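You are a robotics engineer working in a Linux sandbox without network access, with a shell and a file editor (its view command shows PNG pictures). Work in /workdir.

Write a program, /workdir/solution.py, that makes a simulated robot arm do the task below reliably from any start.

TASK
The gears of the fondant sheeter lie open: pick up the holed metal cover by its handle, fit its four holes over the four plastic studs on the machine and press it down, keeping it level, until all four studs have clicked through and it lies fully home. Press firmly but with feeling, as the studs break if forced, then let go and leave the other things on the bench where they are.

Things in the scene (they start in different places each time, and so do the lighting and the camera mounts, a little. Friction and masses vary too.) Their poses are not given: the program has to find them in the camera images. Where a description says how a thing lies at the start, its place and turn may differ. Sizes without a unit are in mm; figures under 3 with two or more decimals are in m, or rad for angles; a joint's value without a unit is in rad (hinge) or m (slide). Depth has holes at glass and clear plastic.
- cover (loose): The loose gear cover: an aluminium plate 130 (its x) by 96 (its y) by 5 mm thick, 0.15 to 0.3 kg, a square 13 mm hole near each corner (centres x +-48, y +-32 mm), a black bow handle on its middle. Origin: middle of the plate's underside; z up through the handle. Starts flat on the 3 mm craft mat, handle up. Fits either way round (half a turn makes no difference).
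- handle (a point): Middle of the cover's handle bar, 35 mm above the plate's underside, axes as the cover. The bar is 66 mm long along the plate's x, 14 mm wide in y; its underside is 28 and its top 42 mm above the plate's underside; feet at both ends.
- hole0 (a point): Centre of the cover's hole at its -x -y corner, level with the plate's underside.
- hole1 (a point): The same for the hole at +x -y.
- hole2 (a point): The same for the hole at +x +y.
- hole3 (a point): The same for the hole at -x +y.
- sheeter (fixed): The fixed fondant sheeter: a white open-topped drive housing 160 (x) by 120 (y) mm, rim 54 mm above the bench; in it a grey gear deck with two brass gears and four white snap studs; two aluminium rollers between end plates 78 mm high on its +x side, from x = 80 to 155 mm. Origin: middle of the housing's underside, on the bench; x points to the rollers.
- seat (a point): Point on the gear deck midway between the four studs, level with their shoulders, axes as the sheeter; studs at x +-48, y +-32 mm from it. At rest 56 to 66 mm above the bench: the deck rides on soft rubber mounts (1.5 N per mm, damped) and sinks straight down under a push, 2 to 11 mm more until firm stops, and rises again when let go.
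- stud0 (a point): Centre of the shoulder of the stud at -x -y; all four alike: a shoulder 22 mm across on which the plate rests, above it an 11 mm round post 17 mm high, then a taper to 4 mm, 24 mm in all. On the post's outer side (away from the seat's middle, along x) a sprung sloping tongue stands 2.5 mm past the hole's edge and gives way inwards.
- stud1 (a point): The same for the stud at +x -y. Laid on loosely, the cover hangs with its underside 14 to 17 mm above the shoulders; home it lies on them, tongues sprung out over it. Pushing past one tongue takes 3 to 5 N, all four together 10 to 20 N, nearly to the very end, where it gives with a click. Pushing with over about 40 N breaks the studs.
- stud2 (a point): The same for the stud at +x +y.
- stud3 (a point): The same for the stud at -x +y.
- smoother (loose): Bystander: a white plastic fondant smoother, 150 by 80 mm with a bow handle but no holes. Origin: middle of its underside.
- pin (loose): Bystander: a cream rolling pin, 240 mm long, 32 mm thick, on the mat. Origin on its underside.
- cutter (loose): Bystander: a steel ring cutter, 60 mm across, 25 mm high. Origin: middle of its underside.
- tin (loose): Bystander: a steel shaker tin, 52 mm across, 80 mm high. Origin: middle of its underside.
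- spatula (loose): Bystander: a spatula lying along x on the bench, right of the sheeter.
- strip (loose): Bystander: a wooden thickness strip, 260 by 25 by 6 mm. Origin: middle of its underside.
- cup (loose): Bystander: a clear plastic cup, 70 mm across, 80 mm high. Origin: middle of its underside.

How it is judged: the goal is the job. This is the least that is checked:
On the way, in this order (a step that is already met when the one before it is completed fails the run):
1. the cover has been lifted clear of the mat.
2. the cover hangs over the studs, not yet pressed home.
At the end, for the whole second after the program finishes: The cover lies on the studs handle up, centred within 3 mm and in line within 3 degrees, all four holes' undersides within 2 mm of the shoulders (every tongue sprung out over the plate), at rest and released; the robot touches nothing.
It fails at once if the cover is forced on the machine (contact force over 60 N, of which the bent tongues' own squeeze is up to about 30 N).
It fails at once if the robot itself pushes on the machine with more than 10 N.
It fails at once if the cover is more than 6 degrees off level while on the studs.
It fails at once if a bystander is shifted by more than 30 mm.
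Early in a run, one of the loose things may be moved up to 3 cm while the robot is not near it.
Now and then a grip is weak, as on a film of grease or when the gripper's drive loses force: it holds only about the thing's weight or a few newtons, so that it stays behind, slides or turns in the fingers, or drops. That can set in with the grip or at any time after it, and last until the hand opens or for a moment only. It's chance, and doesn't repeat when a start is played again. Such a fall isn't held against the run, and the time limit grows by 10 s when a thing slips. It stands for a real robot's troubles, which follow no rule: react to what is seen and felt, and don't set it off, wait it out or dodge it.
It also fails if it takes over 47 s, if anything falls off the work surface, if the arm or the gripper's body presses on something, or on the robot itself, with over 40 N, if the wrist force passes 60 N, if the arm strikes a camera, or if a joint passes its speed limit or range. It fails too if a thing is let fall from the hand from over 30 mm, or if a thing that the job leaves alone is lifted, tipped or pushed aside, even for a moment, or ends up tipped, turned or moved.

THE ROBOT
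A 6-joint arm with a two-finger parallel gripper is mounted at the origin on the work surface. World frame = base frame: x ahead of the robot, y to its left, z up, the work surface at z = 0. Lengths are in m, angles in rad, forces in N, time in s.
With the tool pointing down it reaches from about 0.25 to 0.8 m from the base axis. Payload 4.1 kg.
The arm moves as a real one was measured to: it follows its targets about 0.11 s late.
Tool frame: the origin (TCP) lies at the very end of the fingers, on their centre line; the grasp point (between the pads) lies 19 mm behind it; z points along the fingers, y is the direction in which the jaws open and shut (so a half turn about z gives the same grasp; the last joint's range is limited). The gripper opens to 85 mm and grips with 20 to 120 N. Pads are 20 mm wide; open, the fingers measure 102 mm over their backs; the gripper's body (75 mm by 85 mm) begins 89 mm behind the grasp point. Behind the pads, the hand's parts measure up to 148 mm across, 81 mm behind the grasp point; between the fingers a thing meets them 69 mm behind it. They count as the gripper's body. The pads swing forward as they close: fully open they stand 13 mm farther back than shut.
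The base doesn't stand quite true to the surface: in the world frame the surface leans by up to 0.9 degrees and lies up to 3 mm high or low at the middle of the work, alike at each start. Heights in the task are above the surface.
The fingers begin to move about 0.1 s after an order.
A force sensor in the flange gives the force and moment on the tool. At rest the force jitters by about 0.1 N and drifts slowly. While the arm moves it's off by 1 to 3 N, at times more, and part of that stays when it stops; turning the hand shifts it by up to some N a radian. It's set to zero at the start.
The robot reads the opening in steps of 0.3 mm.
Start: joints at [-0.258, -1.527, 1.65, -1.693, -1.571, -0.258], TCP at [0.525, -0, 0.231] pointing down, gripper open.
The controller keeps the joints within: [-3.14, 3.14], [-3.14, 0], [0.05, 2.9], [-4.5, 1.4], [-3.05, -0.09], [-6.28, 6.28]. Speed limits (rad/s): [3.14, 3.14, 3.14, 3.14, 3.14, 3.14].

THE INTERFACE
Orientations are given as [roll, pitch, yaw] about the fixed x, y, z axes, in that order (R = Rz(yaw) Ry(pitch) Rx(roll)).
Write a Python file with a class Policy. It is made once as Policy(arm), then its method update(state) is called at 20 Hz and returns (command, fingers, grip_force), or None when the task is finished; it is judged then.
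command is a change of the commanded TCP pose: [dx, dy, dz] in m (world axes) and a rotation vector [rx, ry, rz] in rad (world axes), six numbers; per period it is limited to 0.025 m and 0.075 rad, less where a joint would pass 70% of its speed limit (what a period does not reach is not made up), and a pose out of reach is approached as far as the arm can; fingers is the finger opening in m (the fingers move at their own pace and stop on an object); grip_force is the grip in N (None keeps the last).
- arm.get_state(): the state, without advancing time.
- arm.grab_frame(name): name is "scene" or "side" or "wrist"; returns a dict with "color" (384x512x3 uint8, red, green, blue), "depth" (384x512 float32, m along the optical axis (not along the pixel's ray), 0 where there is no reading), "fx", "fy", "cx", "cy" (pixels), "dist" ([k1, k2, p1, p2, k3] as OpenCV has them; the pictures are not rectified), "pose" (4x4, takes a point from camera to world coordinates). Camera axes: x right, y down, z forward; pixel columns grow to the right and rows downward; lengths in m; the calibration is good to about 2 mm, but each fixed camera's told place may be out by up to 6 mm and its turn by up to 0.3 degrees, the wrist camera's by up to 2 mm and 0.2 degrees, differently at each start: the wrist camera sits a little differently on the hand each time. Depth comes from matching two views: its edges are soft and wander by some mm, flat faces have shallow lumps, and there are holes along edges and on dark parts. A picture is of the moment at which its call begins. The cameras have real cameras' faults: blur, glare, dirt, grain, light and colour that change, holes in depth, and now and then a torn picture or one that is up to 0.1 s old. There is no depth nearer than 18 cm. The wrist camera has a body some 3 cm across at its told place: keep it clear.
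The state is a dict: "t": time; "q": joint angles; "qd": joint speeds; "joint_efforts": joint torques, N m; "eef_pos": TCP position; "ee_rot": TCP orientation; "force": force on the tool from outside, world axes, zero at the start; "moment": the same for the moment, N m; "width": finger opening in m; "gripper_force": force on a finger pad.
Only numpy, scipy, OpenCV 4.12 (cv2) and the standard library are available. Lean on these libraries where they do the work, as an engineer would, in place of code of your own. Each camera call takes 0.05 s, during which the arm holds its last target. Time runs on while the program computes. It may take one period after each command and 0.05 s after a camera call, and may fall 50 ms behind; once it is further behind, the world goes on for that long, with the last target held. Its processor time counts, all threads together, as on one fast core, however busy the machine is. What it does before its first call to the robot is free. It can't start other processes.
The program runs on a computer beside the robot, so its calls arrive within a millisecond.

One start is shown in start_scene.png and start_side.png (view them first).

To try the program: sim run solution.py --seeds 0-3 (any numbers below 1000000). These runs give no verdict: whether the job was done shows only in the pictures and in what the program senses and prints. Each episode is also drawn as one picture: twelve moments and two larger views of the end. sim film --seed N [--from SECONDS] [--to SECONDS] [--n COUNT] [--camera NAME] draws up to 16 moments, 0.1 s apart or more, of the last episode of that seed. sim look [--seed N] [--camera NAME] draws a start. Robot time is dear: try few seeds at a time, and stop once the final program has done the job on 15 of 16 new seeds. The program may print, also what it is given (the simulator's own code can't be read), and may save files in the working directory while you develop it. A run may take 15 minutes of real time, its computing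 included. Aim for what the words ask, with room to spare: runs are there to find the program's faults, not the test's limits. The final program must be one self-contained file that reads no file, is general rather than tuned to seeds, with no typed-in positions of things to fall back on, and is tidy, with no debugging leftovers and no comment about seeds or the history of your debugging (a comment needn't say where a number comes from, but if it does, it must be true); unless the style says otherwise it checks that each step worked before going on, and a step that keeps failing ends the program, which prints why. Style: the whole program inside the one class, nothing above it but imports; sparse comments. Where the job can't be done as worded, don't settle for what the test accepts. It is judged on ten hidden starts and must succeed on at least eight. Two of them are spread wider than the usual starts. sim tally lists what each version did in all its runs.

View /workdir/start_scene.png

View /workdir/start_side.png

```bash
cd /workdir; ls -la; sim --help; sim run --help; nproc; python3 -c "import matplotlib; print('mpl')"
```

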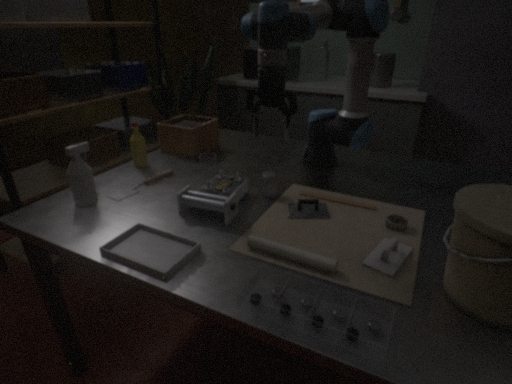

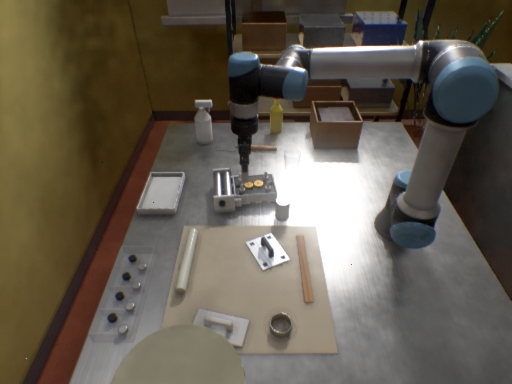

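```text
total 520
drwxr-xr-x  3 agent agent   4096 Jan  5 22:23 .
drwxr-xr-x 23 root  root    4096 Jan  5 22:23 ..
drwxr-xr-x  2 agent agent   4096 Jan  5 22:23 pics
-rw-r--r--  1 agent agent 290079 Jan  1  1970 start_scene.png
-rw-r--r--  1 agent agent 226599 Jan  1  1970 start_side.png
usage: sim [-h] {run,look,film,tally} ...

positional arguments:
  {run,look,film,tally}

options:
  -h, --help            show this help message and exit
usage: sim run [-h] [--seeds SEEDS] [--film] program

positional arguments:
  program

options:
  -h, --help     show this help message and exit
  --seeds SEEDS
  --film
4
Traceback (most recent call last):
  File "<string>", line 1, in <module>
    import matplotlib; print('mpl')
    ^^^^^^^^^^^^^^^^^
ModuleNotFoundError: No module named 'matplotlib'
```

```bash
cd /workdir; sim look --help; sim film --help; sim look --seed 1; sim look --seed 2 --camera wrist; ls pics; python3 -c "import cv2,scipy,numpy,sys;print(cv2.__version__,scipy.__version__,numpy.__version__,sys.version)"
```

```text
usage: sim look [-h] [--seed SEED] [--camera CAMERA]

options:
  -h, --help       show this help message and exit
  --seed SEED
  --camera CAMERA
usage: sim film [-h] [--seed SEED] [--from START] [--to STOP] [--n N]
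                [--camera CAMERA]

options:
  -h, --help       show this help message and exit
  --seed SEED
  --from START
  --to STOP
  --n N
  --camera CAMERA
picture: /workdir/pics/look_1.png
picture: /workdir/pics/look_2.png
look_1.png
look_2.png
4.12.0 1.16.1 2.3.5 3.13.15 (main, Aug  5 2026, 12:25:43) [GCC 15.3.0]
```

View /workdir/pics/look_1.png

View /workdir/pics/look_2.png

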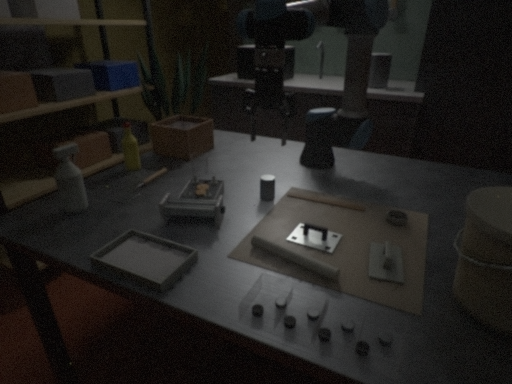

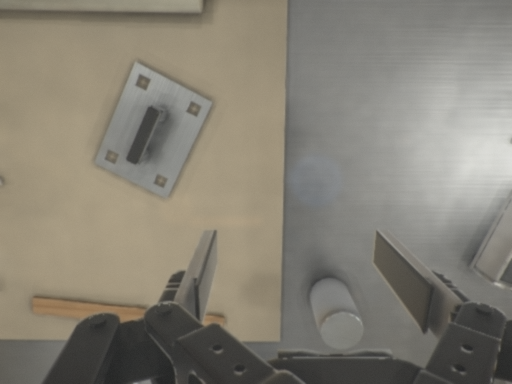

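```bash
cd /workdir; mkdir -p data; cat > probe.py <<'E'
import numpy as np, pickle, time
from scipy.spatial.transform import Rotation as R
class Policy:
    def __init__(s, arm): s.arm=arm
    def update(s, st):
        np.set_printoptions(precision=4,suppress=True)
        fr={n:s.arm.grab_frame(n) for n in ("scene","side","wrist")}
        print(st)
        T=np.eye(4);T[:3,:3]=R.from_euler('xyz',st['ee_rot']).as_matrix();T[:3,3]=st['eef_pos']
        for n,f in fr.items(): print(n,{k:v for k,v in f.items() if k not in('color','depth')})
        print(T, np.linalg.inv(T)@fr['wrist']['pose'])
        pickle.dump((st,fr),open('data/p_%d.pkl'%int(fr['side']['color'].sum()%100000),'wb'))
        return None
E
sim run probe.py --seeds 2; ls data pics
```

```text
seed 2: ran (1.45 s)
  peaks (forces smoothed over 0.04 s; joint_speed as a share of its limit): {'wrist_N': 0.03, 'joint_speed': 0.0}
  printed:
    {'t': 0.0, 'q': array([-0.2581, -1.5271,  1.6496, -1.6932, -1.5708, -0.2581]), 'qd': array([-0.0004, -0.0004,  0.0006,  0.0005,  0.0005, -0.0008]), 'joint_efforts': array([  0.0701, -25.1467, -22.9284,  -2.5427,  -0.0022,  -0.0245]), 'eef_pos': array([0.525 , 0.    , 0.2312]), 'ee_rot': array([-3.1416,  0.0001,  0.    ]), 'force': array([0., 0., 0.]), 'moment': array([-0.0002,  0.0018,  0.0014]), 'gripper_force': 0.0, 'width': 0.08532400000000001}
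    scene {'fx': 343.84000000000003, 'fy': 343.68000000000006, 'cx': 256.3, 'cy': 191.82, 'dist': array([-0.028 ,  0.0185,  0.    ,  0.    ,  0.    ]), 'pose': array([[-0.4624,  0.4148, -0.7837,  1.3748],
           [ 0.8863,  0.1917, -0.4215,  0.3939],
           [-0.0246, -0.8895, -0.4563,  0.5666],
           [ 0.    ,  0.    ,  0.    ,  1.    ]])}
    side {'fx': 348.6, 'fy': 347.664, 'cx': 257.3, 'cy': 198.612, 'dist': array([-0.0518,  0.0537,  0.0002,  0.0013, -0.0175]), 'pose': array([[-0.9981, -0.0366,  0.0497,  0.4496],
           [-0.0613,  0.6737, -0.7364,  0.8551],
           [-0.0065, -0.7381, -0.6747,  0.9255],
           [ 0.    ,  0.    ,  0.    ,  1.    ]])}
    wrist {'fx': 345.92, 'fy': 345.76, 'cx': 256.3, 'cy': 191.82, 'dist': array([-0.028 ,  0.0185,  0.    ,  0.    ,  0.    ]), 'pose': array([[-0.0001, -0.9692, -0.2462,  0.5986],
           [-1.    ,  0.0003, -0.0007,  0.0207],
           [ 0.0008,  0.2462, -0.9692,  0.4199],
           [ 0.    ,  0.    ,  0.    ,  1.    ]])}
    [[ 1.     -0.     -0.0001  0.525 ]
     [ 0.     -1.      0.      0.    ]
     [-0.0001 -0.     -1.      0.2312]
     [ 0.      0.      0.      1.    ]] [[-0.0001 -0.9692 -0.2461  0.0736]
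     [ 1.     -0.0003  0.0008 -0.0207]
     [-0.0008 -0.2461  0.9692 -0.1887]
     [ 0.      0.      0.      1.    ]]
1 run
data:
p_76436.pkl

pics:
look_1.png
look_2.png
```

```bash
cd /workdir; cat > probe.py <<'E'
import numpy as np, pickle, time, os
from scipy.spatial.transform import Rotation as R
class Policy:
    def __init__(s, arm): s.arm=arm; s.g=s.run()
    def update(s, st):
        s.st=st
        return next(s.g,None)
    def mv(s,d,n):
        u=np.linspace(0,1,n+1); u=np.diff(u*u*(3-2*u))
        for k in u: yield (np.r_[np.array(d)*k,0,0,0],0.085,None)
        for k in range(7): yield (np.zeros(6),0.085,None)
    def run(s):
        fr={n:s.arm.grab_frame(n) for n in ("scene","side","wrist")}
        yield from s.mv([0.03,-0.2,0.05],20)
        fr['w2']=s.arm.grab_frame('wrist')
        yield from s.mv([0,0,-0.14],20)
        fr['w3']=s.arm.grab_frame('wrist')
        n='data/a_%d.pkl'%int(fr['side']['color'].sum()%100000);print(n)
        pickle.dump(fr,open(n,'wb'))
E
sim run probe.py --seeds 0-5 | grep -E "seed|data"
cat > util.py <<'E'
import numpy as np, cv2, pickle, glob
def cloud(f):
    K=np.array([[f['fx'],0,f['cx']],[0,f['fy'],f['cy']],[0,0,1]])
    u,v=np.meshgrid(np.arange(512.),np.arange(384.))
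    r=cv2.undistortPoints(np.stack([u,v],-1).reshape(-1,1,2),K,np.array(f['dist'])).reshape(384,512,2)
    p=np.dstack([r,np.ones((384,512))])*f['depth'][...,None]
    return p@f['pose'][:3,:3].T+f['pose'][:3,3]
def hcol(f,lo=-0.01,hi=0.1):
    z=cloud(f)[...,2]
    c=cv2.applyColorMap(np.uint8(np.clip((z-lo)/(hi-lo),0,1)*255),cv2.COLORMAP_TURBO);c[f['depth']==0]=0
    return c
E
cat > v.py <<'E'
from util import *
fs=sorted(glob.glob('data/a_*'))
for j in range(2):
  rows=[]
  for n in fs[3*j:3*j+3]:
    fr=pickle.load(open(n,'rb'))
    rows.append(np.hstack([fr['side']['color'][...,::-1],hcol(fr['side']),fr['w3']['color'][...,::-1],hcol(fr['w3'])]))
  cv2.imwrite('v%d.png'%j,np.vstack(rows))
E
python3 v.py
```

View /workdir/v0.png

View /workdir/v1.png

```text
seed 0: ran (4.25 s)
    data/a_94796.pkl
seed 1: ran (4.25 s)
    data/a_9117.pkl
seed 2: ran (4.25 s)
    data/a_76436.pkl
seed 3: ran (4.25 s)
    data/a_94833.pkl
seed 4: ran (4.25 s)
    data/a_10089.pkl
seed 5: ran (4.25 s)
    data/a_5272.pkl
seed 0 drawn, picture: /workdir/pics/film_7_0.png
seed 1 drawn, picture: /workdir/pics/film_7_1.png
seed 2 drawn, picture: /workdir/pics/film_7_2.png
seed 3 drawn, picture: /workdir/pics/film_7_3.png
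seed 4 drawn, picture: /workdir/pics/film_7_4.png
seed 5 drawn, picture: /workdir/pics/film_7_5.png
```

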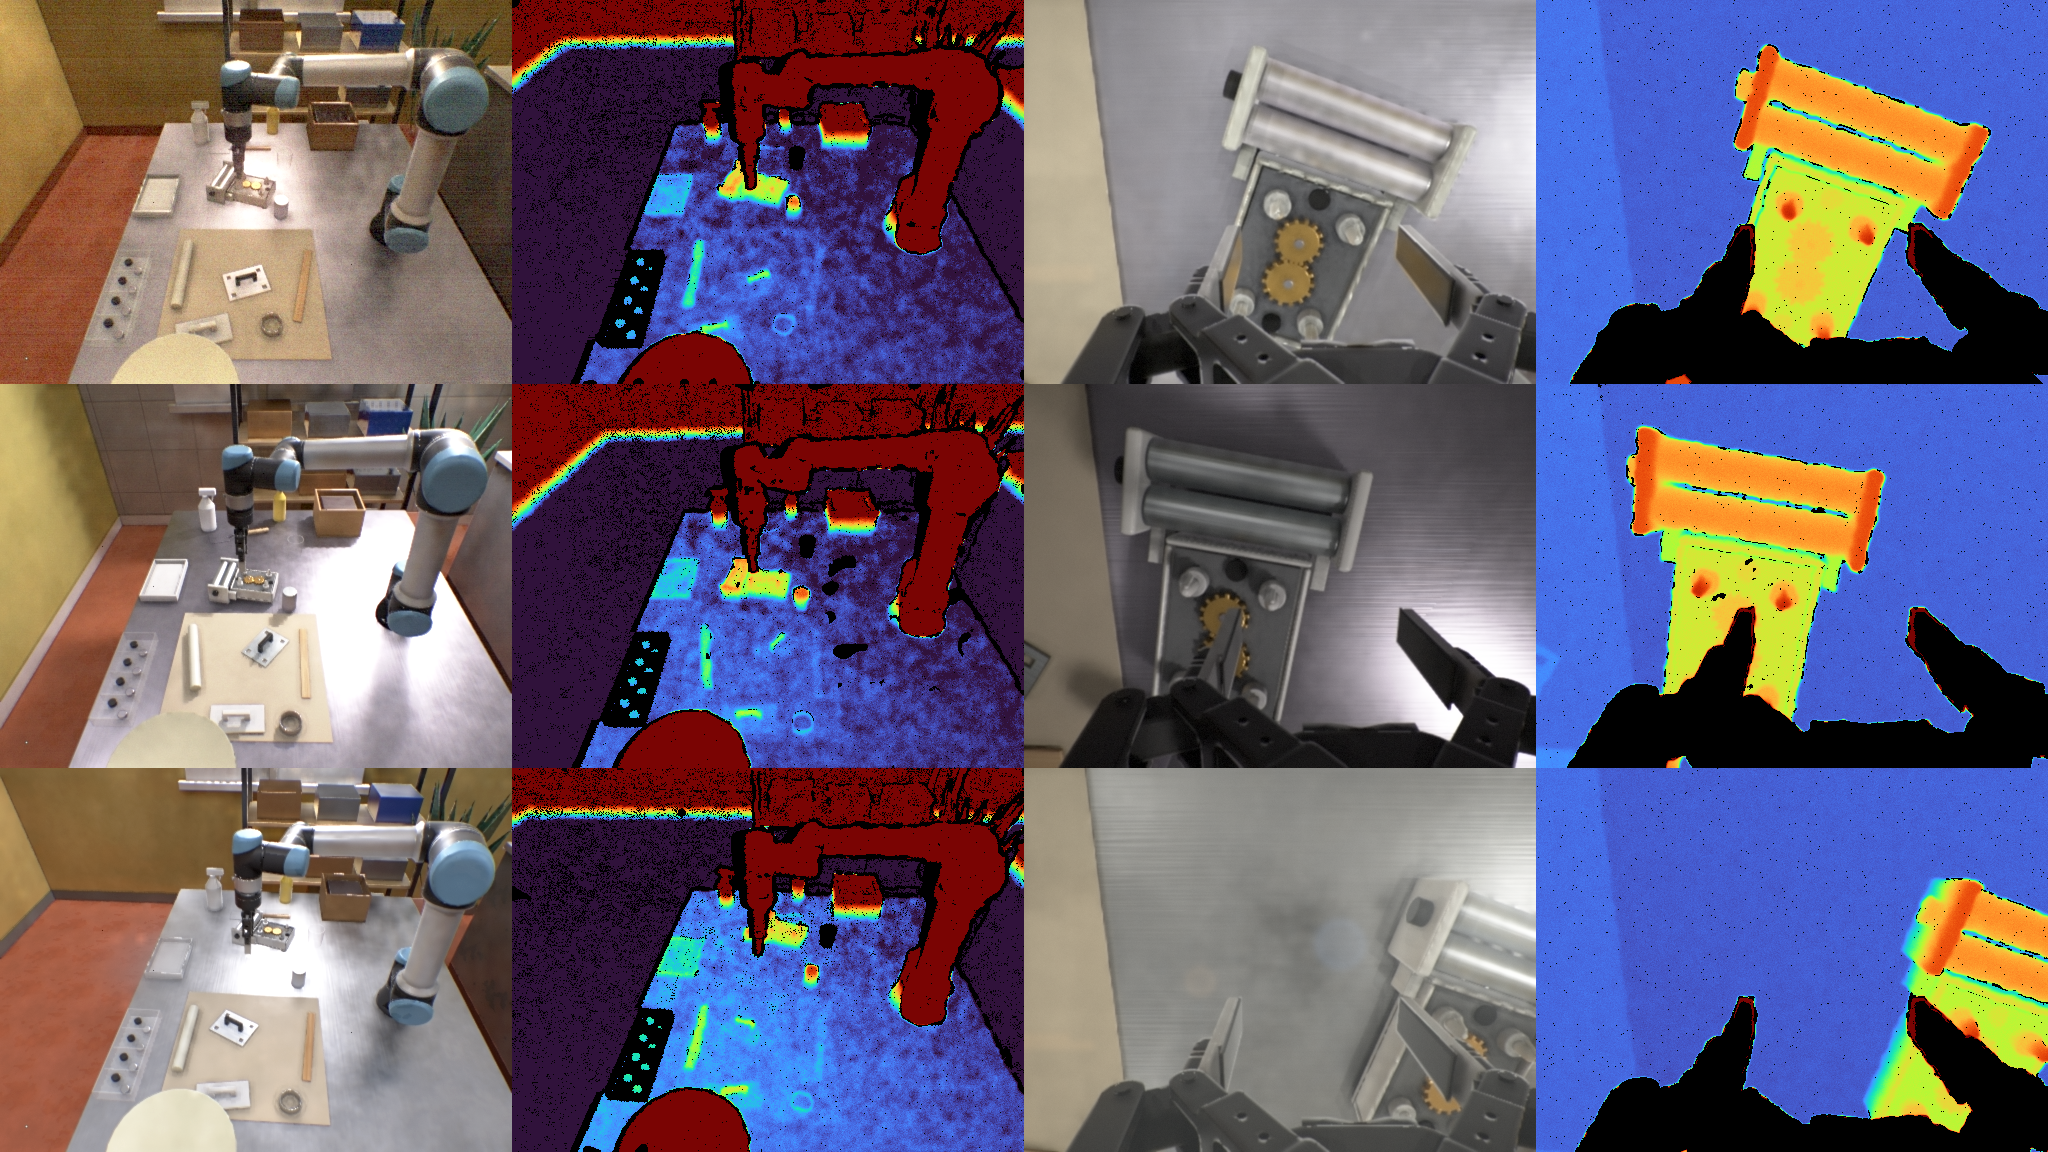

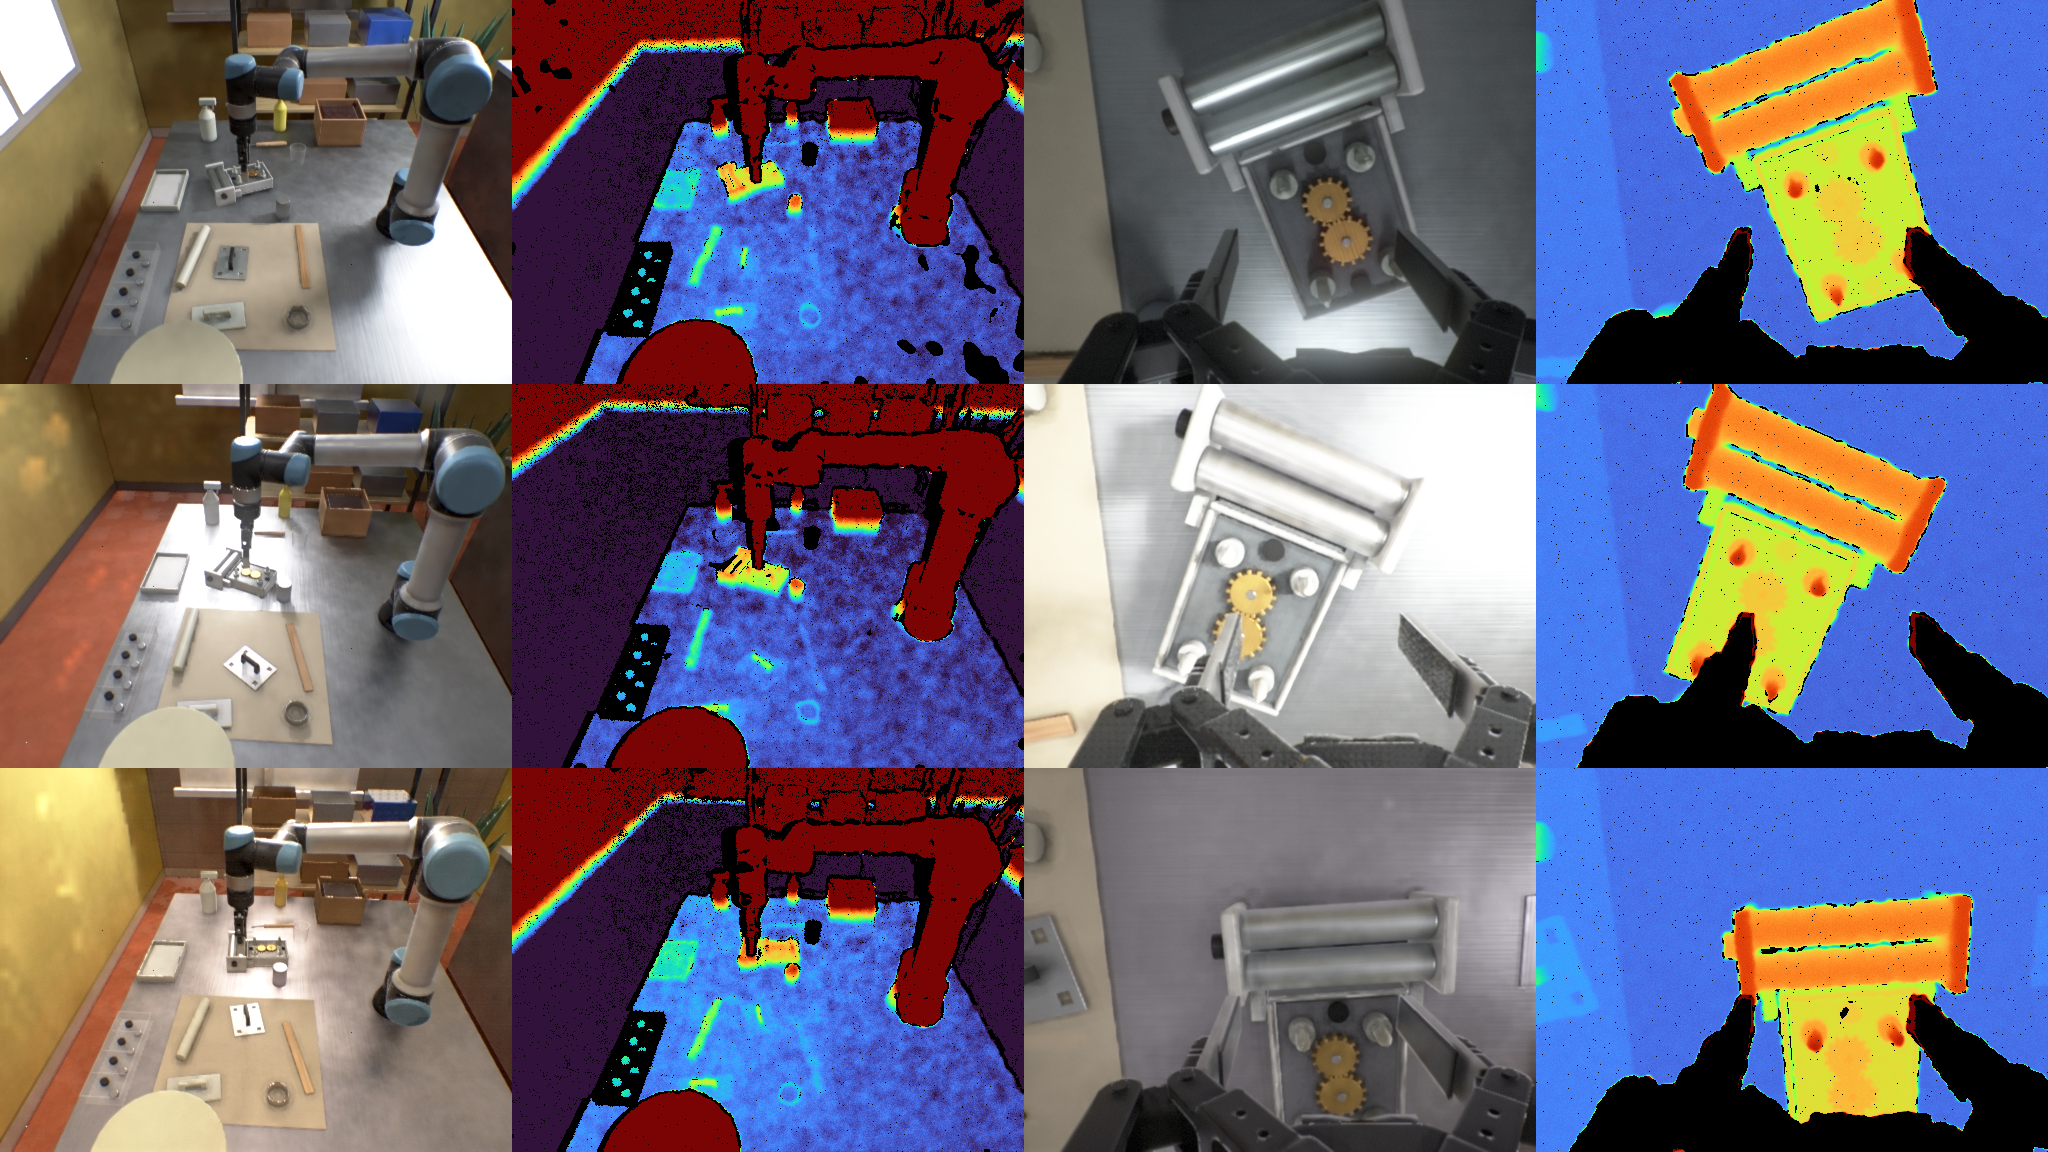

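```bash
cd /workdir; cat > v.py <<'E'
from util import *
fs=sorted(glob.glob('data/a_*'))
def hm(f,res=0.004):
    p=cloud(f)[f['depth']>0]; p=p[(p[:,2]<0.13)&(p[:,2]>-0.03)]
    i=((p[:,:2]-[0.1,-0.6])/res).astype(int); n=(int(.9/res),int(1.2/res))
    ok=(i>=0).all(1)&(i<n).all(1); k=i[ok,0]*n[1]+i[ok,1]
    c=np.bincount(k,minlength=n[0]*n[1]); h=np.bincount(k,p[ok,2],n[0]*n[1])/np.maximum(c,1)
    im=cv2.applyColorMap(np.uint8(np.clip((h.reshape(n)+.01)/.11,0,1)*255),cv2.COLORMAP_TURBO); im[c.reshape(n)==0]=0
    return cv2.resize(im[::-1,::-1],(512,384),interpolation=0)
rows=[]
for n in fs[1:5]:
    fr=pickle.load(open(n,'rb'))
    rows.append(np.hstack([hm(fr['side']),hm(fr['scene']),fr['wrist']['color'][...,::-1],hcol(fr['wrist'],-0.005,0.05)]))
cv2.imwrite('v0.png',np.vstack(rows))
E
python3 v.py
```

View /workdir/v0.png

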